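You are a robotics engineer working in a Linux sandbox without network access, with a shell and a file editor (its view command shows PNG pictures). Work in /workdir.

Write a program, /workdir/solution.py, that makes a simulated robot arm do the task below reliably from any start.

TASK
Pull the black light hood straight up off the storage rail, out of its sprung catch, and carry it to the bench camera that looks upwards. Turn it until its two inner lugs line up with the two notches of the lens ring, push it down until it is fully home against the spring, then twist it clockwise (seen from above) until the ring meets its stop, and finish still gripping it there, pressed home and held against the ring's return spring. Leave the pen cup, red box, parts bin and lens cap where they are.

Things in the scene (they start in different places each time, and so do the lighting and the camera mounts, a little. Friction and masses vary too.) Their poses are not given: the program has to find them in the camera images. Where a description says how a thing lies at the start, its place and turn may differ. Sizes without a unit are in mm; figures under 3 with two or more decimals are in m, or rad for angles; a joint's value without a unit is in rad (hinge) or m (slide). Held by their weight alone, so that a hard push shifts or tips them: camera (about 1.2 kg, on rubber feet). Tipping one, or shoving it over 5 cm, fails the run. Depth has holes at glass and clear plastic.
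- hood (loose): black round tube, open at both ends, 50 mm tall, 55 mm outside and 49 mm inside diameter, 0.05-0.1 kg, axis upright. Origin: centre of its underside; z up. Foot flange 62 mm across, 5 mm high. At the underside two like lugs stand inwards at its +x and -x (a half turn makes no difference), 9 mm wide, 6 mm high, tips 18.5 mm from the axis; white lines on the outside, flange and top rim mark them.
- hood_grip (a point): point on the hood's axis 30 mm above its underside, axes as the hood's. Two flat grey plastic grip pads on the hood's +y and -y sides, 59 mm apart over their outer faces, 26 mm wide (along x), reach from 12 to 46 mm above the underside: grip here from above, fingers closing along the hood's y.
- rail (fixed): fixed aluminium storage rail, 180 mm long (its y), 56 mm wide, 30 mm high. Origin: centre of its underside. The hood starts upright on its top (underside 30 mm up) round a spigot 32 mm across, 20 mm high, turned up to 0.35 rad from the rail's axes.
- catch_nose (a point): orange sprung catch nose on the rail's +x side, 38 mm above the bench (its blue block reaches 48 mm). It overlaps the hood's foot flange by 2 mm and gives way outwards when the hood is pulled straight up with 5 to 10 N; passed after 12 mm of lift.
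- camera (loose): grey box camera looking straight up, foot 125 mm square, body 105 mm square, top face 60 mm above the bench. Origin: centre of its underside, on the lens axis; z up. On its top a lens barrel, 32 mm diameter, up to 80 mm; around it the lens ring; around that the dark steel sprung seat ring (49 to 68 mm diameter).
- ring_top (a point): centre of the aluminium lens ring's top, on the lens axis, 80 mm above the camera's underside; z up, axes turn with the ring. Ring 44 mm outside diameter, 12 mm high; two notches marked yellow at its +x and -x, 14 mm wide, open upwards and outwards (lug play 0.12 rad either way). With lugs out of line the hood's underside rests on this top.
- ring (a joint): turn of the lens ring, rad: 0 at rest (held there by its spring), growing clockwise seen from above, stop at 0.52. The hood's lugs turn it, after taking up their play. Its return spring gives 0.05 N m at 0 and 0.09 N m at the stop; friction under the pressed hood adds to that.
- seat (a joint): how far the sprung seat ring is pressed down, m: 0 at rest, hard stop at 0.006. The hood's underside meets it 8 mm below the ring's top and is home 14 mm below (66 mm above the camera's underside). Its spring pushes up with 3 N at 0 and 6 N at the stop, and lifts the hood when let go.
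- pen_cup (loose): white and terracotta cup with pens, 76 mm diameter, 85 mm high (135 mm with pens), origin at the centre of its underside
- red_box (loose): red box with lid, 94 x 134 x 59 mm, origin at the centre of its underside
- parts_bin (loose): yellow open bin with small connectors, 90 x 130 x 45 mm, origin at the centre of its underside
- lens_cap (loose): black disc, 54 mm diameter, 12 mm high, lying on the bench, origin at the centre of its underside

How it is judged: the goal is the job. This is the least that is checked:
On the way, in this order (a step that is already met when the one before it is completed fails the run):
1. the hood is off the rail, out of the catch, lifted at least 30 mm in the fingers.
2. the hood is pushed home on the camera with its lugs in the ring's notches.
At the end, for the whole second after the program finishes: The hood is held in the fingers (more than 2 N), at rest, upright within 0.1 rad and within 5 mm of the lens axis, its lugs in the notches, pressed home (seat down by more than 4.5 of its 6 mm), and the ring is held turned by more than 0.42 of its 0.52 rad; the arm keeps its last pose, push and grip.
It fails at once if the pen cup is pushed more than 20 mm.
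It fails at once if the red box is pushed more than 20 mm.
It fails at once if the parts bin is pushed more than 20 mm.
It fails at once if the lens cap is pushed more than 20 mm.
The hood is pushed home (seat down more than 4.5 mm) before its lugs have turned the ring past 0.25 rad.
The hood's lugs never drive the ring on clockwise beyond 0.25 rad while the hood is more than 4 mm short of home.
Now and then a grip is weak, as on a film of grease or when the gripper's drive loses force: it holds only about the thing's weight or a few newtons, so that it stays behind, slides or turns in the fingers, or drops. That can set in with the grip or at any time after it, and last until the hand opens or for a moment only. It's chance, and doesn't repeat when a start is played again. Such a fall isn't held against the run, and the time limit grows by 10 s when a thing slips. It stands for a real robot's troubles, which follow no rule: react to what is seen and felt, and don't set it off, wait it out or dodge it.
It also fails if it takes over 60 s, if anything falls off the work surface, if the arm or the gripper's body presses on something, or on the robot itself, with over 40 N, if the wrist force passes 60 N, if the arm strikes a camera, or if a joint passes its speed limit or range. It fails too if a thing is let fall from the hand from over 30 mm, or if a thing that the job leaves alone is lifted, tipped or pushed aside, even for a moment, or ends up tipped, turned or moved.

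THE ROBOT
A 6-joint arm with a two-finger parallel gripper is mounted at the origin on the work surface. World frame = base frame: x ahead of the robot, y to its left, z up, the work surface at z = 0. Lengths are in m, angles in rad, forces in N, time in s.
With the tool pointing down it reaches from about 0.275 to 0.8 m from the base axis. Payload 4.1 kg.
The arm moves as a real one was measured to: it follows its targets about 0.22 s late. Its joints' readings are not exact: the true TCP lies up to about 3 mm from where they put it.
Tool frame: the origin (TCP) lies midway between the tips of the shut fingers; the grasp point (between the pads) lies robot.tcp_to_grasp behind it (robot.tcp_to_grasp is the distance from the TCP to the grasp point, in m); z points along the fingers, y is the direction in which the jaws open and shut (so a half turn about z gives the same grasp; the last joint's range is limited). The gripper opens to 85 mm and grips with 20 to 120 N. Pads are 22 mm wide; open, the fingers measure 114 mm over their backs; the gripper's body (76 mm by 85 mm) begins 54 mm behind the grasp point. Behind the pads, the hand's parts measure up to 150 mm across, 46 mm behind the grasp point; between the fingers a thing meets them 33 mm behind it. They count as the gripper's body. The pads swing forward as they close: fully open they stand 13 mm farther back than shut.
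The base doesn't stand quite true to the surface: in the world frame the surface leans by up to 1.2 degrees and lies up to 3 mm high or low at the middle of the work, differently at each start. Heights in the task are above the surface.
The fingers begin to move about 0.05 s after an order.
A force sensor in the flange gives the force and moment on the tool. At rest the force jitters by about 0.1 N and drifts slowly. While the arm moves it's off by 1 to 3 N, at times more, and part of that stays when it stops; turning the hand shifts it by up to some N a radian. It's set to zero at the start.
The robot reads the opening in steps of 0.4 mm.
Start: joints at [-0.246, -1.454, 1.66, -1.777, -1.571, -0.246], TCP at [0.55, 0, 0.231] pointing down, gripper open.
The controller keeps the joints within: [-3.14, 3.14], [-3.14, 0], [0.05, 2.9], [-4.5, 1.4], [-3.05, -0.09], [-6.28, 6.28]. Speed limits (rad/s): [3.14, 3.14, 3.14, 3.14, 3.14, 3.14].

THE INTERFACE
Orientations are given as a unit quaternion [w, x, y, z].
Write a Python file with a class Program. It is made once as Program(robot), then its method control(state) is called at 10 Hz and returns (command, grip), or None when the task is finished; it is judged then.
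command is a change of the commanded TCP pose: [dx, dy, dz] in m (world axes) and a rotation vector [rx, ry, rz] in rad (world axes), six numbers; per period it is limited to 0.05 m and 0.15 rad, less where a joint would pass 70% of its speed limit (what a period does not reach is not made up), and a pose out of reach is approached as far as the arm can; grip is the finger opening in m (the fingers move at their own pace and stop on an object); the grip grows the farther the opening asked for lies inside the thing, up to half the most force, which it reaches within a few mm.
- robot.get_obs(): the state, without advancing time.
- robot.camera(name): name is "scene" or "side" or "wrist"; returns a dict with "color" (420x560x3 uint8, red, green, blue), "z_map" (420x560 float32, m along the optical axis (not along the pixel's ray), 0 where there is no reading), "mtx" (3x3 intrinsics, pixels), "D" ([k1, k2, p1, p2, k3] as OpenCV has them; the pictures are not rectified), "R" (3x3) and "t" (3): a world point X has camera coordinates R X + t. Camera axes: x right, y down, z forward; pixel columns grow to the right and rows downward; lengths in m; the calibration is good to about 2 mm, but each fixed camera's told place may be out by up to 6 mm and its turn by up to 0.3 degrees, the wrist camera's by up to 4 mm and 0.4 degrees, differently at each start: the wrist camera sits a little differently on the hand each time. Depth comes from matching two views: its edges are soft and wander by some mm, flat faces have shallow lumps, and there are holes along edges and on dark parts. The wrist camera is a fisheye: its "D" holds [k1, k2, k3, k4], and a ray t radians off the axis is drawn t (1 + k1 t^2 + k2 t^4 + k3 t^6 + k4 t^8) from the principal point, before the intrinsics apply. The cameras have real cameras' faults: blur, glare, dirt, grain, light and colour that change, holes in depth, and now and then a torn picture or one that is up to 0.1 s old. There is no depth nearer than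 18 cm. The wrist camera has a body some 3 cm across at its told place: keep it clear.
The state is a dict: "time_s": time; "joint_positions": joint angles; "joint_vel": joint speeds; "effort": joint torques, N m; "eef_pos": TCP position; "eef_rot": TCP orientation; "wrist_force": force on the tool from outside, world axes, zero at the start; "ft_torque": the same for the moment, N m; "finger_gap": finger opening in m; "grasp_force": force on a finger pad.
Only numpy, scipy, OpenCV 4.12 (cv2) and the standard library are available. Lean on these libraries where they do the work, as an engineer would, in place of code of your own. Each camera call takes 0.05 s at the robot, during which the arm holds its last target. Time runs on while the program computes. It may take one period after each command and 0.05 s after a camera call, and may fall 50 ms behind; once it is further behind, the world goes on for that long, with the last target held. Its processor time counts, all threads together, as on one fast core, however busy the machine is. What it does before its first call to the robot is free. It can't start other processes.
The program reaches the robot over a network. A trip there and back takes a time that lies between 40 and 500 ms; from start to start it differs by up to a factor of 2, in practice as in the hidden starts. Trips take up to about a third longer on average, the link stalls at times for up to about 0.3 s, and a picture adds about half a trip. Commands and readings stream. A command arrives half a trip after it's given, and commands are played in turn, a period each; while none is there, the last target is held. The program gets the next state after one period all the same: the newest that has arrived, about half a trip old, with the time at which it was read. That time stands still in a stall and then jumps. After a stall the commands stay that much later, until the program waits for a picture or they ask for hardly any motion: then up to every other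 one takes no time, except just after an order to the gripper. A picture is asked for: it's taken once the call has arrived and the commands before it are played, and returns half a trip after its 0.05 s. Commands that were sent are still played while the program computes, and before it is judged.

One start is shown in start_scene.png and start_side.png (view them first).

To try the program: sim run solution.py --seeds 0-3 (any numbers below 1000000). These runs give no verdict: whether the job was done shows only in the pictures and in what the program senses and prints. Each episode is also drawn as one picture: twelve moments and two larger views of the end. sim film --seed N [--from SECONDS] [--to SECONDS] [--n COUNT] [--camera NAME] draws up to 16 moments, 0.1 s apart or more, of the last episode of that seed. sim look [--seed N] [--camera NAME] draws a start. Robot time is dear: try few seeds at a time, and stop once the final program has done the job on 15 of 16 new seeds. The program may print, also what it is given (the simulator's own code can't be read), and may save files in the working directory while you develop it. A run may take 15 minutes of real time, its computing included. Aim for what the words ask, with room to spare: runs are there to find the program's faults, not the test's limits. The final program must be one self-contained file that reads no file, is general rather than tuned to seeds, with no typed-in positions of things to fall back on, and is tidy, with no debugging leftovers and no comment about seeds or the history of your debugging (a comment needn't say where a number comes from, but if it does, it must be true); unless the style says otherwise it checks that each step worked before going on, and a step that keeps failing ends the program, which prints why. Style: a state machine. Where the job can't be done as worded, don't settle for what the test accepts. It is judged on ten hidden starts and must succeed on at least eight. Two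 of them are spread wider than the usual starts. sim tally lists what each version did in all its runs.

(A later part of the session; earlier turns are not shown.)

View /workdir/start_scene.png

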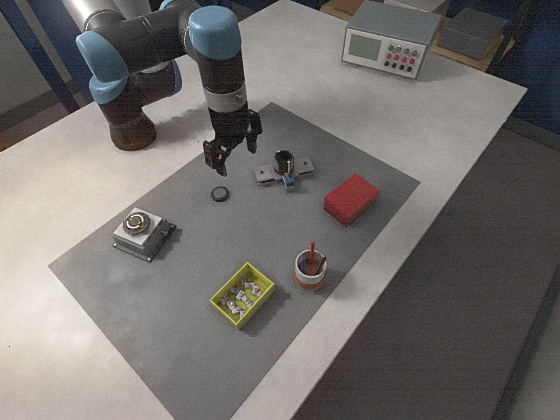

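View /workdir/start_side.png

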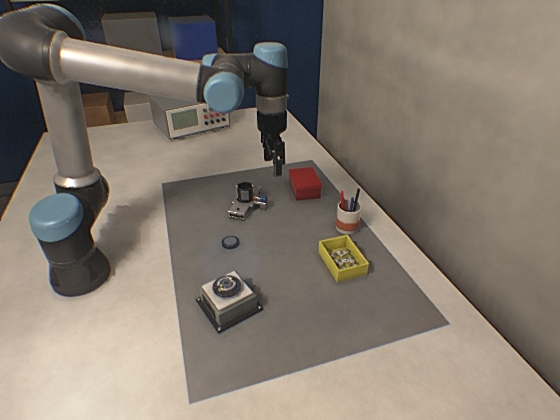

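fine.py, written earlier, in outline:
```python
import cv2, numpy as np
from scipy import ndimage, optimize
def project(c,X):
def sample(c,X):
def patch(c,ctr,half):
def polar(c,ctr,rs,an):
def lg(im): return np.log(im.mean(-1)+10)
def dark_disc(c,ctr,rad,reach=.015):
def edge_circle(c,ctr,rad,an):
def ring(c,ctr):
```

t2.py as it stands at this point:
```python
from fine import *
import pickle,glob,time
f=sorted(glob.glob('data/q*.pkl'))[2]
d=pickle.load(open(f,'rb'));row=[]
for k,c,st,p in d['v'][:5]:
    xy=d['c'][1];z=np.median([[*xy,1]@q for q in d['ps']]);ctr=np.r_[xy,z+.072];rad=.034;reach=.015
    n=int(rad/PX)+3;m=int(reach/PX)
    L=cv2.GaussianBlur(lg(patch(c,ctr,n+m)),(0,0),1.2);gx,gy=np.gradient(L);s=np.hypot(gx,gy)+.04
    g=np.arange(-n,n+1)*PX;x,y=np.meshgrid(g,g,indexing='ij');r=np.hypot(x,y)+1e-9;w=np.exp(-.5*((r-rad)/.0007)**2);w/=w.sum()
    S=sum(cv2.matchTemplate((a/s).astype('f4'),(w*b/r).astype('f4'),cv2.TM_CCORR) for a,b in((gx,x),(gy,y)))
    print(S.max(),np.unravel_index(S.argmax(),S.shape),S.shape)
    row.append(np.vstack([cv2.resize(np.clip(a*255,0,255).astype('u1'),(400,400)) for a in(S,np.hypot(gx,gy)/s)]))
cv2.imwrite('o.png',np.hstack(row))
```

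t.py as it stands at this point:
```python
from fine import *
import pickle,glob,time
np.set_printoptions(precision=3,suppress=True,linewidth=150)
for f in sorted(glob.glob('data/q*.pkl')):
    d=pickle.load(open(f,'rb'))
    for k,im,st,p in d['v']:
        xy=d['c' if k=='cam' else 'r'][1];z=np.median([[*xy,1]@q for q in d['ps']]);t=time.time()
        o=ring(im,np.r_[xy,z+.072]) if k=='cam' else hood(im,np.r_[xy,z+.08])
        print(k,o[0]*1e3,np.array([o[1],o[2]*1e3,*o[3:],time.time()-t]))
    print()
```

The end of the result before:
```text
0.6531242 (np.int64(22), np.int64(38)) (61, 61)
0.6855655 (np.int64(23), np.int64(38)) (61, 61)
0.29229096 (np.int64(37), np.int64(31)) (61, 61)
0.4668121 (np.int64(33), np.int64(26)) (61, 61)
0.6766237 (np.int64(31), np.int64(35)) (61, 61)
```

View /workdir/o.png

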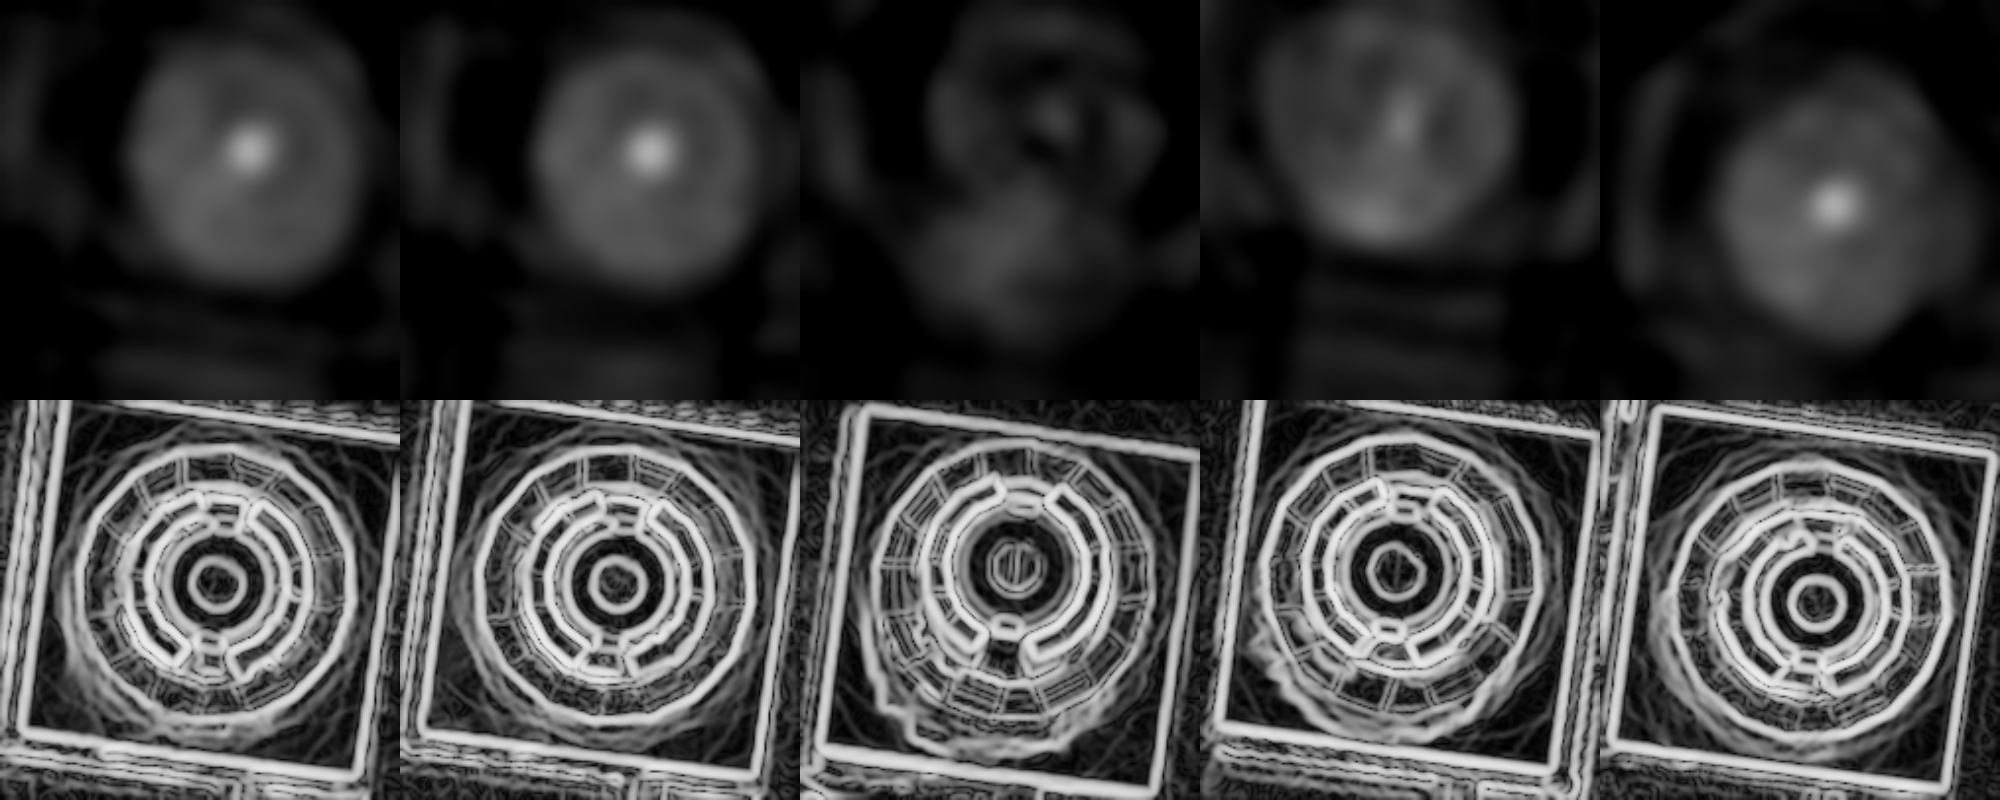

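```bash
cd /workdir; cat > t2.py <<'E'
from fine import *
import pickle,glob,time
np.set_printoptions(precision=1,suppress=True,linewidth=200)
from scipy.signal import find_peaks
for f in sorted(glob.glob('data/q*.pkl')):
  d=pickle.load(open(f,'rb'));row=[]
  for k,c,st,p in d['v'][:2]+d['v'][5:7]:
    xy=d['c' if k=='cam' else 'r'][1];z=np.median([[*xy,1]@q for q in d['ps']])
    o=ring(c,np.r_[xy,z+.072])[0]+[0,0,.008] if k=='cam' else hood(c,np.r_[xy,z+.08])[0]
    rs=np.arange(0,.038,.0001);g=np.gradient(np.median(lg(polar(c,o,rs,AN)),0));g=ndimage.gaussian_filter1d(g,3)*100
    pk=find_peaks(abs(g),height=.6)[0];print(k,[(round(float(rs[i]*1e3),1),round(float(g[i]),1)) for i in pk])
E
python3 t2.py
```

```text
cam [(5.7, 2.6), (12.5, -2.5), (14.5, -1.1), (16.1, 5.3), (22.0, -5.9), (32.8, 4.9)]
cam [(5.9, 3.0), (12.4, -3.0), (14.9, -1.3), (16.3, 6.5), (22.0, -6.5), (32.6, 5.4)]
hood [(10.3, 0.6), (13.2, -3.0), (19.5, 4.3), (21.4, 1.3), (24.3, -3.1), (26.9, 4.6), (28.5, -0.9)]
hood [(1.9, -0.7), (5.8, -0.7), (13.1, -2.6), (18.9, 3.7), (21.3, 0.8), (24.2, -3.2), (26.9, 5.1), (28.4, -0.7)]
cam [(5.9, 2.0), (12.8, -2.7), (16.2, 6.3), (22.4, -6.3), (24.8, 1.0), (33.0, 5.5)]
cam [(6.0, 2.8), (12.9, -3.1), (15.0, -1.4), (16.4, 7.3), (22.4, -6.8), (33.0, 5.2)]
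hood [(4.9, -0.7), (10.8, 0.6), (12.4, -1.0), (14.1, -1.8), (16.5, 0.9), (17.8, -1.9), (19.5, 6.8), (21.6, 1.5), (24.5, -5.1), (27.1, 7.1), (34.9, -1.3)]
hood [(10.5, 0.7), (11.9, -0.8), (14.6, -2.3), (15.9, 0.9), (17.1, -1.0), (19.0, 6.9), (21.5, 1.2), (24.4, -6.0), (27.0, 7.5), (29.5, 1.0)]
cam [(6.1, 3.2), (12.7, -3.3), (14.9, -1.5), (16.5, 6.7), (22.3, -6.3), (23.9, 1.2), (27.4, 0.6), (32.9, 5.8)]
cam [(5.9, 4.1), (12.7, -5.1), (15.1, -2.0), (16.5, 8.9), (22.4, -6.3), (24.1, 1.3), (26.3, 0.6), (30.2, -0.6), (32.8, 6.5)]
hood [(5.8, -0.8), (12.3, -0.7), (14.0, -1.5), (15.9, -0.9), (19.8, 2.3), (20.8, 2.0), (22.6, 1.2), (24.9, -2.2), (28.0, 4.1)]
hood [(11.7, 0.7), (13.4, -1.1), (14.6, -0.8), (15.4, -1.0), (19.6, 1.8), (21.7, 0.6), (23.0, 1.0), (25.0, -2.1), (27.8, 4.1)]
```

```bash
cd /workdir; cat >> fine.py <<'E'
RING=((.006,0,1),(.0127,0,-1),(.0164,0,1),(.0222,0,-1),(.0342,-.008,1))
RIM=((.0244,0,-1),(.0273,0,1))
def conc(c,ctr,edges,reach=.015):
    n=int(max(e[0] for e in edges)/PX)+4;m=int(reach/PX)
    g=np.arange(-n,n+1)*PX;x,y=np.meshgrid(g,g,indexing='ij');r=np.hypot(x,y)+1e-9;S=0
    for dz in {e[1] for e in edges}:
        L=cv2.GaussianBlur(lg(patch(c,ctr+[0,0,dz],n+m)),(0,0),1.);gx,gy=np.gradient(L);s=np.hypot(gx,gy)+.06
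        w=sum(sg*np.exp(-.5*((r-rad)/.0006)**2) for rad,z,sg in edges if z==dz)/(sum(e[0] for e in edges)*2*np.pi*.0015/PX**2)
        S=S+sum(cv2.matchTemplate((a/s).astype('f4'),(w*b/r).astype('f4'),cv2.TM_CCORR) for a,b in((gx,x),(gy,y)))
    i,j=np.unravel_index(S.argmax(),S.shape)
    return ctr+[(i-m)*PX,(j-m)*PX,0],S.max()
def refine(c,ctr,edges,an):
    ds=np.arange(-.002,.00201,.0001);A=[];E=[]
    for rad,dz,sg in edges:
        G=sg*ndimage.gaussian_filter1d(polar(c,ctr+[0,0,dz],rad+ds,an).mean(-1),3,axis=1,order=1,mode='nearest')
        E.append(ds[G.argmax(1)]);A.append(np.c_[np.cos(an),np.sin(an),np.full(len(an),rad/.03)])
    A=np.vstack(A);e=np.hstack(E)
    f=optimize.least_squares(lambda p:A@p-e,np.zeros(3),loss='cauchy',f_scale=.0003,x_scale=1e-3)
    return ctr+[*f.x[:2],0],1+f.x[2]/.03,np.mean(abs(f.fun)<.0007)
def ring(c,ctr):
    ctr,s=conc(c,ctr,RING)
    ctr,r,q=refine(c,ctr,RING,AN[::4])
    P=polar(c,ctr-[0,0,.002],np.arange(.013,.021,.0005),AN)
    Y=(np.minimum(P[...,0],P[...,1])-P[...,2])/(P.mean(-1)+20);Y=(Y-np.median(Y)-.1).clip(0).mean(1)
    z=(Y*np.exp(2j*AN)).sum()
    return ctr,np.angle(z)/2,r,s,q,abs(z)/Y.sum(),Y.max()
def hood(c,ctr):
    ctr,s=conc(c,ctr,RIM)
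    L=lg(polar(c,ctr,np.arange(.0248,.0266,.0004),AN)).mean(1)
    M=ndimage.gaussian_filter1d(L,3,mode='wrap')-ndimage.median_filter(L,45,mode='wrap')
    B=ndimage.maximum_filter1d(M,5,mode='wrap');B=np.minimum(B[:180],B[180:]);k=ndimage.gaussian_filter1d(B,2,mode='wrap').argmax()
    an=AN[k]+np.radians([a+b for a in(-58,12,122,192) for b in range(0,47,2)])
    ctr,r,q=refine(c,ctr,RIM,an)
    ms=[]
    for a in(AN[k],AN[k]+np.pi):
        an=a+np.radians(np.arange(-16,16.1,.5));L=polar(c,ctr,np.arange(.0248,.0266,.0004),an).mean((1,2));w=(L-(L.max()+np.percentile(L,25))/2).clip(0);ms.append(w@an/w.sum())
    return ctr,(np.mean(ms)-np.pi/2+np.pi/2)%np.pi-np.pi/2,r,s,q,B[k],ms[1]-ms[0]-np.pi
E
sed -i 's/z+.072/z+.08/' t.py; python3 t.py
cat base.py fine.py > probe3.py; cat >> probe3.py <<'E'
import pickle,time
np.set_printoptions(precision=2,suppress=True,linewidth=150)
class Program(Base):
    def show(s,tag):
        st=s.st;print(tag,'%.2f'%st['time_s'],'cmdz %.2f'%(1e3*s.p[2]),'err',1e3*(st['eef_pos']-s.p),'yaw %.3f'%(quat(st['eef_rot'])*down(0).inv()).as_rotvec()[2],'F',st['wrist_force'],'T',st['ft_torque'],'g %.1f %.1f'%(st['grasp_force'],1e3*st['finger_gap']))
    def snap(s,k):
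        im=s.r.camera('wrist');s.d['v'].append((k,im,s.r.get_obs(),s.p));return im
    def run(s):
        s.d=d={n:s.r.camera(n) for n in ('scene','side','wrist')};d['st']=s.st
        H,ps=hmap(d);c=find(H,'cam');r=find(H,'rail')
        d['c']=c;d['r']=r;d['ps']=ps;d['v']=[]
        sl=np.mean(ps,0)[:2];z0=np.median([[.55,0,1]@q for q in ps]);Z=lambda xy:z0+sl@(xy[:2]-[.55,0])
        n=np.r_[-sl,1];n/=np.linalg.norm(n);B=Rot.from_rotvec(np.cross([0,0,1],n));D=lambda y:B*down(y);RZ=lambda y:Rot.from_euler('z',y)
        P=lambda xy,h:np.r_[xy[:2],Z(xy)+h]
        off=np.array([.08,-.012,0]);ms=[]
        for y in(-.8,.8):
            yield from s.move(P(c[1],.15)-RZ(y).apply(off),D(y));yield from s.wait(7)
            ms.append(ring(s.snap('cam'),P(c[1],.08)));print(ms[-1])
        A=np.vstack([np.c_[np.eye(2),RZ(y).as_matrix()[:2,:2]] for y in(-.8,.8)]);x=np.linalg.solve(A,np.r_[ms[0][0][:2],ms[1][0][:2]]);C=P(x,.08);b=np.r_[x[2:],0];print(C*1e3,b*1e3)
        ry=(r[2]+np.pi/2)%np.pi-np.pi/2
        yield from s.move(P(r[1],.15)-RZ(ry).apply(off),D(ry));yield from s.wait(7)
        h=hood(s.snap('hood'),P(r[1],.08));print(h);Hd=h[0]-RZ(ry).apply(b);hy=h[1];d['b']=b;d['C']=C;d['H']=Hd
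        yield from s.move(Hd+n*.02,D(hy));yield from s.wait(2)
        yield from s.move(Hd-n*.0387,D(hy),v=.1);yield from s.wait(6);s.snap('open');s.show('pre')
        s.grip=.04
        for i in range(10):yield np.zeros(6);s.show('grip')
        s.snap('gripped')
        for i in range(10):
            s.p=s.p+n*.002;yield np.r_[n*.002,0,0,0];s.show('lift')
        yield from s.move(Hd+n*.035,D(hy),v=.15);yield from s.wait(6);s.snap('lifted');s.show('lifted')
        cy=ms[0][1];cy=hy+(cy-hy+np.pi/2)%np.pi-np.pi/2
        yield from s.move(C+n*.035,D(cy));yield from s.wait(4);s.snap('hover')
        yield from s.move(C+n*.017,D(cy));yield from s.wait(7);s.snap('hover');s.show('hover');F0=s.st['wrist_force'].copy()
        for i in range(90):
            dz=-.0006 if i<22 else -.0002
            s.p=s.p+n*dz;yield np.r_[n*dz,0,0,0];s.show('push')
            if np.linalg.norm(s.st['wrist_force']-F0)>13:break
        for i in range(7):yield np.zeros(6);s.show('hold')
        s.snap('home');T0=s.st['ft_torque'][2]
        if (s.p-C)@n<.003:
          for i in range(70):
            a=-.03 if i<16 else -.008
            yield np.r_[0,0,0,n*a];s.show('tw')
            if abs(s.st['ft_torque'][2]-T0)>.45:break
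        for i in range(7):yield np.zeros(6);s.show('hold')
        s.snap('end')
        pickle.dump(d,open('data/r%d.pkl'%(time.time()*1000),'wb'))
E
sim run probe3.py --seeds 0
```

```text
cam [ 524.464 -109.132   78.301] [ -0.714 989.977   0.555   0.869   0.96    0.442   0.036]
cam [ 524.484 -109.2     78.301] [ -0.707 988.54    0.548   0.876   0.959   0.422   0.025]
cam [ 524.982 -109.459   78.301] [ -0.707 990.971   0.561   0.822   0.953   0.313   0.025]
cam [ 526.421 -110.986   78.301] [ -0.714 990.415   0.557   0.853   0.959   0.461   0.024]
cam [ 525.346 -107.2     78.301] [ -0.694 989.449   0.565   0.876   0.956   0.418   0.025]
hood [498.351 178.045  83.454] [ -0.536 992.591   0.442   0.984   1.044   0.024   0.012]
hood [498.544 178.033  83.454] [ -0.53  988.579   0.42    0.953   1.101   0.025   0.013]
hood [503.563 173.514  83.454] [  0.352 996.463   0.223   0.479   0.099  -0.197   0.012]
hood [499.487 177.359  83.454] [ -0.529 997.117   0.215   0.604   1.038   0.044   0.012]
hood [503.105 177.019  83.454] [   0.684 1011.409    0.219    0.557    0.086   -0.176    0.013]

cam [619.489 -73.087  81.599] [   0.372 1007.532    0.549    0.873    0.962    0.402    0.033]
cam [619.586 -73.366  81.599] [   0.378 1008.635    0.527    0.856    0.96     0.386    0.024]
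cam [618.871 -73.857  81.599] [   0.379 1011.251    0.533    0.831    0.954    0.356    0.024]
cam [620.968 -75.139  81.599] [   0.369 1010.257    0.527    0.844    0.961    0.367    0.024]
cam [620.225 -71.723  81.599] [   0.374 1008.387    0.558    0.896    0.961    0.405    0.024]
hood [512.251 152.34   86.679] [ -0.337 996.386   0.519   0.938   0.957  -0.015   0.012]
hood [512.273 152.014  86.679] [ -0.32  994.133   0.532   0.938   0.922   0.026   0.011]
hood [513.072 150.767  86.679] [ -0.32  986.938   0.255   0.661   0.739   0.049   0.012]
hood [513.505 149.528  86.679] [ -0.3   994.435   0.219   0.583   0.311   0.09    0.012]
hood [515.828 152.343  86.679] [ -0.272 998.472   0.337   0.536   0.187   0.043   0.013]

cam [500.398 259.902  80.249] [  -0.138 1005.511    0.563    0.856    0.956    0.457    0.025]
cam [500.503 259.849  80.249] [  -0.138 1006.534    0.588    0.893    0.956    0.469    0.025]
cam [499.862 259.487  80.249] [  -0.135 1025.839    0.259    0.684    0.956    0.152    0.025]
cam [498.049 256.27   80.249] [  -0.139 1013.372    0.478    0.869    0.958    0.468    0.024]
cam [504.576 258.644  80.249] [  -0.133 1008.191    0.588    0.88     0.954    0.475    0.025]
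hood [ 498.717 -122.468   80.276] [   0.428 1019.2      0.335    0.875    0.691   -0.043    0.012]
hood [ 498.707 -122.612   80.276] [   0.434 1020.475    0.322    0.927    0.608   -0.034    0.011]
hood [ 496.533 -123.328   80.276] [  0.433 978.566   0.209   0.635   0.475  -0.025   0.012]
hood [ 511.313 -118.996   80.276] [ -0.869 991.99    0.246   0.51    0.035   0.06    0.012]
hood [ 502.689 -122.312   80.276] [   0.424 1022.346    0.17     0.693    0.59    -0.106    0.013]

seed 0: ran (32.44 s, 0.22 s of it while the program computed)
  peaks (forces smoothed over 0.04 s; joint_speed as a share of its limit): {'wrist_N': 21.98, 'joint_speed': 0.45}
  printed:
    (array([ 0.62, -0.07,  0.08]), np.float64(0.3841716053099037), np.float64(1.0026436400487562), np.float32(0.53098524), np.float64(0.8288888888888889), np.float64(0.9620261199293111), np.float32(0.32404864))
    (array([ 0.62, -0.07,  0.08]), np.float64(0.38343830104975524), np.float64(1.0054691264221969), np.float32(0.548715), np.float64(0.84), np.float64(0.9599022421242553), np.float32(0.44072464))
    [621.02 -72.97  81.84] [-1.29 -0.2   0.  ]
    (array([0.51, 0.15, 0.09]), np.float64(-0.32080567282626316), np.float64(0.9995001980648496), np.float32(0.54958373), np.float64(0.9635416666666666), np.float32(0.88984394), np.float64(-0.0015703645092508545))
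    pre 11.91 cmdz 47.40 err [0.   0.   0.26] yaw -0.321 F [ 3.3  -1.    0.34] T [-0.06 -0.12 -0.03] g 0.0 85.0
    grip 12.29 cmdz 47.40 err [0.01 0.   0.02] yaw -0.321 F [ 3.22 -0.91 -0.01] T [-0.06 -0.11 -0.03] g 0.0 85.0
    grip 12.38 cmdz 47.40 err [0.01 0.02 0.02] yaw -0.321 F [ 3.38 -0.51 -0.05] T [-0.05 -0.12 -0.03] g 0.0 84.6
    grip 12.49 cmdz 47.40 err [0.01 0.   0.  ] yaw -0.321 F [ 3.45 -0.76  0.21] T [-0.06 -0.12 -0.03] g 0.0 70.5
    grip 12.57 cmdz 47.40 err [ 0.    0.01 -0.01] yaw -0.321 F [ 3.43 -0.75 -0.28] T [-0.06 -0.12 -0.04] g 0.0 59.7
    grip 12.69 cmdz 47.40 err [0.28 0.01 0.31] yaw -0.321 F [ 3.63 -0.63  3.57] T [-0.08 -0.11 -0.03] g 66.3 58.2
    grip 12.78 cmdz 47.40 err [0.29 0.02 0.31] yaw -0.321 F [ 3.65 -0.59  3.75] T [-0.08 -0.12 -0.03] g 66.3 58.2
    grip 12.89 cmdz 47.40 err [0.28 0.01 0.33] yaw -0.321 F [ 3.65 -0.62  3.65] T [-0.07 -0.11 -0.03] g 66.3 58.2
    grip 12.99 cmdz 47.40 err [ 0.29 -0.    0.32] yaw -0.321 F [ 3.81 -0.61  3.92] T [-0.06 -0.11 -0.03] g 66.3 58.2
    grip 13.09 cmdz 47.40 err [0.27 0.02 0.31] yaw -0.321 F [ 3.61 -0.4   3.54] T [-0.06 -0.12 -0.03] g 66.3 58.2
    grip 13.18 cmdz 47.40 err [0.27 0.01 0.32] yaw -0.321 F [ 3.71 -0.53  3.48] T [-0.06 -0.11 -0.02] g 66.3 58.2
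    lift 13.54 cmdz 49.40 err [ 0.27  0.06 -1.67] yaw -0.321 F [ 3.47 -0.72  3.7 ] T [-0.07 -0.11 -0.03] g 66.3 58.2
    lift 13.66 cmdz 51.40 err [ 0.26  0.09 -3.67] yaw -0.321 F [ 3.95 -0.67  3.69] T [-0.06 -0.11 -0.03] g 66.3 58.2
    lift 13.77 cmdz 53.40 err [-0.01  0.09 -5.57] yaw -0.321 F [ 3.45 -0.59 -1.09] T [-0.06 -0.12 -0.03] g 66.0 58.2
    lift 13.87 cmdz 55.40 err [-0.09  0.11 -6.61] yaw -0.321 F [ 2.67 -0.39 -0.56] T [-0.02 -0.1  -0.03] g 66.0 58.2
    lift 13.96 cmdz 57.40 err [-0.29  0.17 -7.36] yaw -0.321 F [ 0.07  0.61 -3.14] T [ 0.3   0.37 -0.  ] g 65.6 58.2
    lift 14.07 cmdz 59.40 err [-0.63  0.27 -7.7 ] yaw -0.321 F [ 0.45  1.34 -5.43] T [ 0.41  0.59 -0.02] g 65.5 58.2
    lift 14.15 cmdz 61.40 err [-0.4   0.29 -7.91] yaw -0.321 F [ 0.28  1.55 -1.9 ] T [ 0.34  0.53 -0.02] g 65.9 58.2
    lift 14.27 cmdz 63.40 err [-0.39  0.31 -7.59] yaw -0.321 F [-0.2   0.29 -1.81] T [ 0.37  0.53 -0.02] g 65.9 58.2
    lift 14.36 cmdz 65.40 err [-0.21  0.27 -7.6 ] yaw -0.321 F [ 1.45  0.05 -1.34] T [ 0.12  0.11 -0.01] g 66.1 58.2
    lift 14.47 cmdz 67.40 err [-0.06  0.14 -7.38] yaw -0.321 F [ 2.89 -1.3  -1.02] T [-0.07 -0.1  -0.03] g 66.0 58.2
    lifted 15.67 cmdz 121.09 err [-0.01 -0.   -0.49] yaw -0.321 F [ 3.3  -0.99 -1.87] T [-0.07 -0.11 -0.04] g 66.0 58.2
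    hover 18.90 cmdz 98.84 err [-0.03  0.01  0.07] yaw 0.384 F [-4.14  0.21 -1.  ] T [-0.03  0.12  0.04] g 65.8 58.2
    push 19.25 cmdz 98.24 err [-0.04  0.02  0.52] yaw 0.384 F [-3.94  0.27 -0.73] T [-0.02  0.13  0.04] g 65.8 58.2
    push 19.36 cmdz 97.64 err [-0.03  0.01  1.13] yaw 0.384 F [-4.39  0.14 -1.18] T [-0.02  0.13  0.03] g 65.8 58.2
    push 19.46 cmdz 97.04 err [-0.01 -0.02  1.6 ] yaw 0.384 F [-4.04  0.32 -0.54] T [-0.02  0.12  0.05] g 65.8 58.2
    push 19.56 cmdz 96.44 err [-0.02  0.01  1.86] yaw 0.384 F [-3.32  0.46 -0.32] T [0.01 0.1  0.03] g 65.8 58.2
    push 19.64 cmdz 95.84 err [-0.01 -0.01  2.08] yaw 0.384 F [-3.7   1.13 -0.11] T [0.02 0.11 0.04] g 65.8 58.2
    push 19.76 cmdz 95.24 err [-0.02 -0.    2.04] yaw 0.384 F [-3.73  0.64 -0.36] T [-0.    0.12  0.04] g 65.8 58.2
    push 19.86 cmdz 94.64 err [-0.03  0.    2.07] yaw 0.384 F [-3.86  0.38 -0.11] T [-0.01  0.13  0.04] g 65.8 58.2
    push 19.95 cmdz 94.04 err [-0.03 -0.01  2.11] yaw 0.384 F [-4.2   0.23  0.01] T [-0.01  0.14  0.05] g 65.8 58.2
    push 20.06 cmdz 93.44 err [-0.02 -0.    2.09] yaw 0.384 F [-3.62  0.69 -0.1 ] T [0.01 0.13 0.04] g 65.8 58.2
    push 20.15 cmdz 92.84 err [-0.02 -0.02  2.18] yaw 0.384 F [-3.63  0.58  0.11] T [0.01 0.13 0.04] g 65.8 58.2
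    push 20.26 cmdz 92.24 err [-0.02 -0.03  2.12] yaw 0.384 F [-3.78  0.73 -0.38] T [-0.01  0.13  0.03] g 65.8 58.2
    push 20.36 cmdz 91.64 err [-0.01 -0.03  2.15] yaw 0.384 F [-4.24  0.3  -0.48] T [-0.03  0.13  0.05] g 65.8 58.2
    push 20.45 cmdz 91.04 err [-0.02 -0.01  2.21] yaw 0.384 F [-3.69  0.14 -0.54] T [-0.03  0.12  0.03] g 65.8 58.2
    push 20.54 cmdz 90.44 err [-0.    0.    2.31] yaw 0.384 F [-3.37 -0.01 -0.28] T [-0.02  0.11  0.03] g 65.8 58.2
    push 20.66 cmdz 89.84 err [-0.04  0.01  2.16] yaw 0.384 F [-3.19  0.21 -1.  ] T [-0.02  0.1   0.04] g 65.8 58.2
    push 20.76 cmdz 89.24 err [-0.05  0.    2.14] yaw 0.384 F [-3.34  0.31 -0.42] T [-0.02  0.11  0.04] g 65.8 58.2
    push 20.86 cmdz 88.64 err [-0.02 -0.01  2.18] yaw 0.384 F [-3.62 -0.04 -0.08] T [-0.02  0.12  0.04] g 65.8 58.2
    push 20.94 cmdz 88.04 err [-0.02 -0.03  2.28] yaw 0.384 F [-4.14  0.05 -0.74] T [-0.01  0.13  0.04] g 65.8 58.2
    push 21.05 cmdz 87.44 err [-0.02 -0.02  2.24] yaw 0.384 F [-4.25  0.28 -0.37] T [-0.01  0.14  0.04] g 65.8 58.2
    push 21.16 cmdz 86.84 err [-0.03 -0.03  2.17] yaw 0.384 F [-4.01  0.17 -0.38] T [-0.01  0.14  0.05] g 65.8 58.2
    push 21.25 cmdz 86.24 err [-0.02 -0.02  2.23] yaw 0.384 F [-3.95  0.34 -0.  ] T [-0.01  0.13  0.05] g 65.8 58.2
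    push 21.36 cmdz 85.64 err [-0.01 -0.    2.18] yaw 0.384 F [-4.93  0.91  2.86] T [0.07 0.29 0.05] g 65.8 58.2
    push 21.46 cmdz 85.44 err [ 0.08 -0.05  2.  ] yaw 0.384 F [-4.99  1.47  2.34] T [0.06 0.32 0.04] g 65.9 58.2
    push 21.56 cmdz 85.24 err [ 0.09 -0.04  1.63] yaw 0.384 F [-4.86  1.11  2.38] T [0.07 0.33 0.03] g 65.9 58.2
    push 21.66 cmdz 85.04 err [ 0.09 -0.04  1.29] yaw 0.384 F [-4.9   1.2   2.23] T [0.06 0.35 0.04] g 65.9 58.2
    push 21.76 cmdz 84.84 err [ 0.08 -0.04  1.13] yaw 0.384 F [-4.84  1.4   2.87] T [0.09 0.37 0.03] g 66.0 58.2
    push 21.85 cmdz 84.64 err [ 0.09 -0.03  1.06] yaw 0.384 F [-4.36  1.11  3.24] T [0.08 0.35 0.05] g 66.0 58.2
    push 21.95 cmdz 84.44 err [ 0.1  -0.03  1.03] yaw 0.384 F [-4.96  0.98  3.23] T [0.08 0.37 0.03] g 66.0 58.2
    push 22.06 cmdz 84.24 err [ 0.11 -0.05  1.02] yaw 0.384 F [-4.98  1.19  3.58] T [0.09 0.4  0.04] g 66.0 58.2
    push 22.15 cmdz 84.04 err [ 0.12 -0.03  1.06] yaw 0.384 F [-5.29  1.22  3.32] T [0.08 0.4  0.04] g 66.0 58.2
    push 22.15 cmdz 83.84 err [ 0.12 -0.04  1.26] yaw 0.384 F [-5.29  1.22  3.32] T [0.08 0.4  0.04] g 66.0 58.2
    push 22.35 cmdz 83.64 err [ 0.13 -0.04  1.04] yaw 0.384 F [-5.14  1.5   3.55] T [0.09 0.44 0.04] g 66.0 58.2
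    push 22.46 cmdz 83.44 err [ 0.11 -0.01  1.06] yaw 0.384 F [-4.99  1.49  3.67] T [0.09 0.43 0.04] g 66.0 58.2
    push 22.56 cmdz 83.24 err [ 0.14 -0.04  1.12] yaw 0.384 F [-4.93  0.82  3.78] T [0.1  0.45 0.04] g 66.1 58.2
    push 22.66 cmdz 83.04 err [ 0.12 -0.02  1.09] yaw 0.384 F [-5.25  0.91  3.92] T [0.1  0.46 0.05] g 66.1 58.2
    push 22.75 cmdz 82.84 err [ 0.12 -0.04  1.09] yaw 0.384 F [-4.91  1.06  3.57] T [0.09 0.47 0.04] g 66.1 58.2
    push 22.85 cmdz 82.64 err [ 0.14 -0.05  1.12] yaw 0.384 F [-4.76  1.31  3.93] T [0.1  0.44 0.05] g 66.1 58.2
    push 22.95 cmdz 82.44 err [ 0.14 -0.04  1.12] yaw 0.384 F [-5.    1.18  4.16] T [0.11 0.45 0.04] g 66.1 58.2
    push 23.06 cmdz 82.24 err [ 0.15 -0.04  1.1 ] yaw 0.384 F [-5.29  0.47  4.54] T [0.1  0.46 0.03] g 66.1 58.2
    push 23.15 cmdz 82.04 err [ 0.14 -0.05  1.13] yaw 0.384 F [-5.    0.72  4.25] T [0.08 0.47 0.05] g 66.1 58.2
    push 23.24 cmdz 81.84 err [ 0.15 -0.06  1.17] yaw 0.384 F [-5.51  0.53  4.72] T [0.1  0.49 0.05] g 66.1 58.2
    push 23.36 cmdz 81.64 err [ 0.15 -0.04  1.12] yaw 0.384 F [-5.29  0.8   4.72] T [0.1  0.51 0.05] g 66.1 58.2
    push 23.44 cmdz 81.44 err [ 0.16 -0.06  1.17] yaw 0.384 F [-5.6   1.16  4.59] T [0.1  0.51 0.04] g 66.2 58.2
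    push 23.55 cmdz 81.24 err [ 0.15 -0.05  1.16] yaw 0.384 F [-5.35  0.89  5.14] T [0.11 0.52 0.04] g 66.2 58.2
    push 23.65 cmdz 81.04 err [ 0.16 -0.05  1.17] yaw 0.384 F [-5.7   0.07  4.92] T [0.1  0.54 0.04] g 66.2 58.2
    push 23.76 cmdz 80.84 err [ 0.14 -0.06  1.13] yaw 0.384 F [-5.48  0.38  5.06] T [0.09 0.55 0.04] g 66.2 58.2
    push 23.86 cmdz 80.64 err [ 0.16 -0.05  1.17] yaw 0.384 F [-5.68  0.25  4.89] T [0.09 0.56 0.04] g 66.2 58.2
    push 23.96 cmdz 80.44 err [ 0.23 -0.06  1.3 ] yaw 0.384 F [-5.7   0.93  7.35] T [0.16 0.7  0.04] g 66.5 58.2
    push 24.05 cmdz 80.24 err [ 0.3  -0.11  1.46] yaw 0.384 F [-6.27  0.82  8.59] T [0.21 0.82 0.03] g 66.7 58.2
    push 24.06 cmdz 80.04 err [ 0.3  -0.11  1.65] yaw 0.384 F [-6.47  0.63  8.78] T [0.21 0.83 0.04] g 66.7 58.2
    push 24.06 cmdz 79.84 err [ 0.31 -0.11  1.85] yaw 0.384 F [-6.47  0.63  8.78] T [0.21 0.83 0.04] g 66.7 58.2
    push 24.36 cmdz 79.64 err [ 0.5  -0.12  1.95] yaw 0.384 F [-7.45  0.94 14.16] T [0.36 1.2  0.05] g 67.4 58.2
    hold 24.44 cmdz 79.64 err [ 0.53 -0.16  1.91] yaw 0.384 F [-7.67  0.81 15.25] T [0.38 1.26 0.05] g 67.5 58.2
    hold 24.55 cmdz 79.64 err [ 0.59 -0.17  1.87] yaw 0.384 F [-8.    1.12 17.12] T [0.45 1.43 0.05] g 67.7 58.2
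    hold 24.65 cmdz 79.64 err [ 0.66 -0.16  1.82] yaw 0.384 F [-9.08  1.48 19.57] T [0.51 1.59 0.06] g 68.0 58.2
    hold 24.76 cmdz 79.64 err [ 0.71 -0.2   1.79] yaw 0.384 F [-9.62  1.84 20.5 ] T [0.54 1.68 0.06] g 68.1 58.2
    hold 24.85 cmdz 79.64 err [ 0.73 -0.19  1.76] yaw 0.384 F [-9.59  1.61 20.94] T [0.57 1.72 0.06] g 68.2 58.2
    hold 24.96 cmdz 79.64 err [ 0.71 -0.18  1.75] yaw 0.384 F [-9.96  1.78 21.17] T [0.58 1.77 0.07] g 68.2 58.2
    hold 25.06 cmdz 79.64 err [ 0.74 -0.18  1.76] yaw 0.384 F [-9.63  1.62 21.59] T [0.59 1.78 0.05] g 68.2 58.2
    tw 25.50 cmdz 79.64 err [ 0.73 -0.18  1.76] yaw 0.384 F [-9.82  2.01 21.32] T [0.59 1.8  0.07] g 68.2 58.2
    tw 25.57 cmdz 79.64 err [ 0.76 -0.18  1.8 ] yaw 0.384 F [-9.84  1.84 21.57] T [0.59 1.79 0.06] g 68.2 58.2
    tw 25.69 cmdz 79.64 err [ 0.8  -0.22  1.8 ] yaw 0.379 F [-8.11  1.11 20.62] T [0.4  1.26 0.15] g 68.4 58.2
    tw 25.79 cmdz 79.64 err [ 0.96 -0.29  1.79] yaw 0.364 F [-5.42  0.64 19.2 ] T [0.24 0.59 0.16] g 68.3 58.2
    tw 25.90 cmdz 79.64 err [ 1.04 -0.3   1.79] yaw 0.339 F [-4.2   0.52 18.04] T [0.15 0.34 0.16] g 68.3 58.2
    tw 25.98 cmdz 79.64 err [ 1.06 -0.34  1.8 ] yaw 0.319 F [-4.06  0.16 19.19] T [0.12 0.28 0.16] g 68.3 58.2
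    tw 26.10 cmdz 79.64 err [ 1.05 -0.43  1.78] yaw 0.283 F [-2.9  -1.27 18.76] T [-0.23  0.21  0.18] g 68.2 58.2
    tw 26.20 cmdz 79.64 err [ 1.08 -0.57  1.83] yaw 0.254 F [-3.51 -2.58 16.82] T [-0.46  0.22  0.2 ] g 68.1 58.2
    tw 26.29 cmdz 79.64 err [ 1.07 -0.61  1.81] yaw 0.226 F [-2.91 -1.66 16.55] T [-0.48  0.22  0.2 ] g 68.1 58.2
    tw 26.40 cmdz 79.64 err [ 1.06 -0.62  1.82] yaw 0.194 F [-2.85 -2.53 17.59] T [-0.51  0.24  0.21] g 68.1 58.2
    tw 26.50 cmdz 79.64 err [ 1.05 -0.62  1.78] yaw 0.164 F [-2.87 -2.06 18.23] T [-0.53  0.25  0.2 ] g 68.1 58.2
    tw 26.59 cmdz 79.64 err [ 1.05 -0.66  1.79] yaw 0.137 F [-2.78 -2.71 17.82] T [-0.57  0.25  0.2 ] g 68.1 58.2
    tw 26.70 cmdz 79.64 err [ 1.04 -0.67  1.81] yaw 0.106 F [-2.19 -1.87 17.27] T [-0.59  0.26  0.2 ] g 68.1 58.2
    tw 26.80 cmdz 79.64 err [ 1.04 -0.69  1.81] yaw 0.076 F [-1.51 -2.97 17.78] T [-0.63  0.24  0.19] g 68.0 58.2
    tw 26.90 cmdz 79.64 err [ 1.03 -0.68  1.79] yaw 0.046 F [-1.92 -3.04 17.48] T [-0.67  0.27  0.19] g 68.0 58.2
    tw 26.92 cmdz 79.64 err [ 1.03 -0.69  1.78] yaw 0.041 F [-1.47 -2.58 17.28] T [-0.66  0.28  0.2 ] g 68.0 58.2
    tw 26.92 cmdz 79.64 err [ 1.03 -0.69  1.78] yaw 0.041 F [-1.47 -2.58 17.28] T [-0.66  0.28  0.2 ] g 68.0 58.2
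    tw 27.18 cmdz 79.64 err [ 1.   -0.72  1.78] yaw -0.036 F [-0.53 -2.67 17.95] T [-0.7   0.29  0.18] g 68.0 58.2
    tw 27.29 cmdz 79.64 err [ 1.   -0.72  1.8 ] yaw -0.054 F [ 0.05 -2.68 17.07] T [-0.73  0.3   0.19] g 68.0 58.2
    tw 27.39 cmdz 79.64 err [ 0.99 -0.76  1.79] yaw -0.071 F [-0.26 -2.75 17.18] T [-0.74  0.31  0.19] g 68.0 58.2
    tw 27.50 cmdz 79.64 err [ 0.99 -0.75  1.78] yaw -0.087 F [-0.22 -2.44 18.27] T [-0.75  0.33  0.19] g 68.0 58.2
    tw 27.59 cmdz 79.64 err [ 0.99 -0.75  1.79] yaw -0.099 F [-0.58 -2.44 18.47] T [-0.76  0.35  0.19] g 68.0 58.2
    tw 27.69 cmdz 79.64 err [ 0.99 -0.78  1.79] yaw -0.109 F [-0.5  -3.01 17.44] T [-0.78  0.36  0.2 ] g 68.0 58.2
    tw 27.80 cmdz 79.64 err [ 0.99 -0.79  1.81] yaw -0.118 F [-0.82 -3.33 18.  ] T [-0.8   0.38  0.2 ] g 68.0 58.2
    tw 27.89 cmdz 79.64 err [ 0.98 -0.75  1.8 ] yaw -0.126 F [-0.76 -3.15 17.95] T [-0.78  0.39  0.21] g 67.9 58.2
    tw 28.00 cmdz 79.64 err [ 0.99 -0.77  1.81] yaw -0.135 F [-1.   -3.34 18.08] T [-0.8  0.4  0.2] g 67.9 58.2
    tw 28.09 cmdz 79.64 err [ 0.99 -0.77  1.79] yaw -0.142 F [-0.3  -3.29 17.85] T [-0.8   0.39  0.2 ] g 67.9 58.2
    tw 28.19 cmdz 79.64 err [ 0.99 -0.78  1.8 ] yaw -0.150 F [-0.76 -3.56 17.96] T [-0.83  0.39  0.2 ] g 67.9 58.2
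    tw 28.30 cmdz 79.64 err [ 0.99 -0.77  1.79] yaw -0.159 F [-0.44 -3.06 17.99] T [-0.82  0.38  0.19] g 67.9 58.2
    tw 28.40 cmdz 79.64 err [ 0.98 -0.78  1.8 ] yaw -0.167 F [ 0.07 -3.48 18.33] T [-0.83  0.39  0.18] g 67.9 58.2
    tw 28.42 cmdz 79.64 err [ 0.99 -0.77  1.81] yaw -0.168 F [-0.38 -3.34 18.48] T [-0.83  0.4   0.2 ] g 67.9 58.2
    tw 28.42 cmdz 79.64 err [ 0.99 -0.77  1.81] yaw -0.168 F [-0.38 -3.34 18.48] T [-0.83  0.4   0.2 ] g 67.9 58.2
    tw 28.69 cmdz 79.64 err [ 0.95 -0.77  1.77] yaw -0.190 F [ 0.63 -3.29 17.93] T [-0.83  0.39  0.19] g 67.9 58.2
    tw 28.80 cmdz 79.64 err [ 0.97 -0.78  1.8 ] yaw -0.198 F [ 0.67 -3.17 18.07] T [-0.83  0.41  0.19] g 67.9 58.2
    tw 28.90 cmdz 79.64 err [ 0.96 -0.79  1.79] yaw -0.205 F [ 0.07 -3.69 18.22] T [-0.85  0.42  0.2 ] g 67.9 58.2
    tw 29.00 cmdz 79.64 err [ 0.98 -0.79  1.81] yaw -0.212 F [ 0.68 -3.81 18.39] T [-0.87  0.42  0.2 ] g 67.9 58.2
    tw 29.10 cmdz 79.64 err [ 0.97 -0.79  1.79] yaw -0.219 F [ 0.21 -4.11 18.31] T [-0.89  0.44  0.19] g 67.9 58.2
    tw 29.20 cmdz 79.64 err [ 0.95 -0.8   1.77] yaw -0.227 F [ 0.22 -4.53 18.26] T [-0.89  0.45  0.2 ] g 67.9 58.2
    tw 29.27 cmdz 79.64 err [ 0.96 -0.78  1.81] yaw -0.233 F [ 0.4  -4.27 17.81] T [-0.89  0.44  0.2 ] g 67.9 58.2
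    tw 29.39 cmdz 79.64 err [ 0.95 -0.79  1.79] yaw -0.242 F [-0.05 -4.03 17.47] T [-0.91  0.47  0.2 ] g 67.9 58.2
    tw 29.49 cmdz 79.64 err [ 0.93 -0.82  1.77] yaw -0.250 F [ 0.36 -4.08 17.91] T [-0.92  0.47  0.2 ] g 67.9 58.2
    tw 29.60 cmdz 79.64 err [ 0.94 -0.79  1.77] yaw -0.259 F [-0.2  -4.25 17.47] T [-0.94  0.51  0.21] g 67.9 58.2
    tw 29.68 cmdz 79.64 err [ 0.93 -0.84  1.79] yaw -0.265 F [ 0.2  -4.46 17.43] T [-0.97  0.51  0.24] g 67.9 58.2
    tw 29.80 cmdz 79.64 err [ 0.94 -0.86  1.8 ] yaw -0.275 F [ 0.08 -4.14 18.06] T [-1.03  0.54  0.31] g 68.0 58.2
    tw 29.90 cmdz 79.64 err [ 0.91 -0.86  1.77] yaw -0.283 F [ 0.02 -4.04 17.6 ] T [-1.07  0.56  0.38] g 68.0 58.2
    tw 30.00 cmdz 79.64 err [ 0.92 -0.92  1.8 ] yaw -0.291 F [ 0.18 -4.63 17.85] T [-1.11  0.56  0.46] g 68.1 58.2
    tw 30.10 cmdz 79.64 err [ 0.93 -0.91  1.78] yaw -0.299 F [ 0.38 -5.54 18.53] T [-1.19  0.55  0.53] g 68.1 58.2
    hold 30.15 cmdz 79.64 err [ 0.93 -0.9   1.8 ] yaw -0.302 F [ 0.35 -5.41 18.59] T [-1.18  0.54  0.56] g 68.1 58.2
    hold 30.15 cmdz 79.64 err [ 0.93 -0.9   1.8 ] yaw -0.302 F [ 0.35 -5.41 18.59] T [-1.18  0.54  0.56] g 68.1 58.2
    hold 30.40 cmdz 79.64 err [ 0.92 -0.97  1.8 ] yaw -0.322 F [ 1.08 -5.86 18.01] T [-1.35  0.58  0.76] g 68.1 58.2
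    hold 30.49 cmdz 79.64 err [ 0.91 -0.99  1.81] yaw -0.330 F [ 1.16 -5.92 18.44] T [-1.42  0.59  0.85] g 68.1 58.2
    hold 30.60 cmdz 79.64 err [ 0.9  -1.02  1.8 ] yaw -0.337 F [ 1.03 -6.9  18.53] T [-1.48  0.62  0.91] g 68.1 58.2
    hold 30.70 cmdz 79.64 err [ 0.91 -1.03  1.81] yaw -0.340 F [ 0.65 -6.53 18.41] T [-1.5   0.63  0.94] g 68.1 58.2
    hold 30.79 cmdz 79.64 err [ 0.88 -1.03  1.79] yaw -0.342 F [ 0.58 -6.53 18.66] T [-1.52  0.66  0.96] g 68.1 58.2
seed 0 drawn, picture: /workdir/pics/film_6_0.png
1 run
```

```bash
cd /workdir; cat > v4.py <<'E'
import pickle,glob,cv2,numpy as np
d=pickle.load(open(sorted(glob.glob('data/r*.pkl'))[-1],'rb'))
ims=[cv2.resize(v[1]['color'][180:340,190:350,::-1],None,fx=3,fy=3,interpolation=cv2.INTER_CUBIC) for v in d['v'][2:10]]
cv2.imwrite('o.png',np.vstack([np.hstack(ims[:4]),np.hstack(ims[4:])]))
E
python3 v4.py
```

View /workdir/o.png

View /workdir/pics/film_6_0.png

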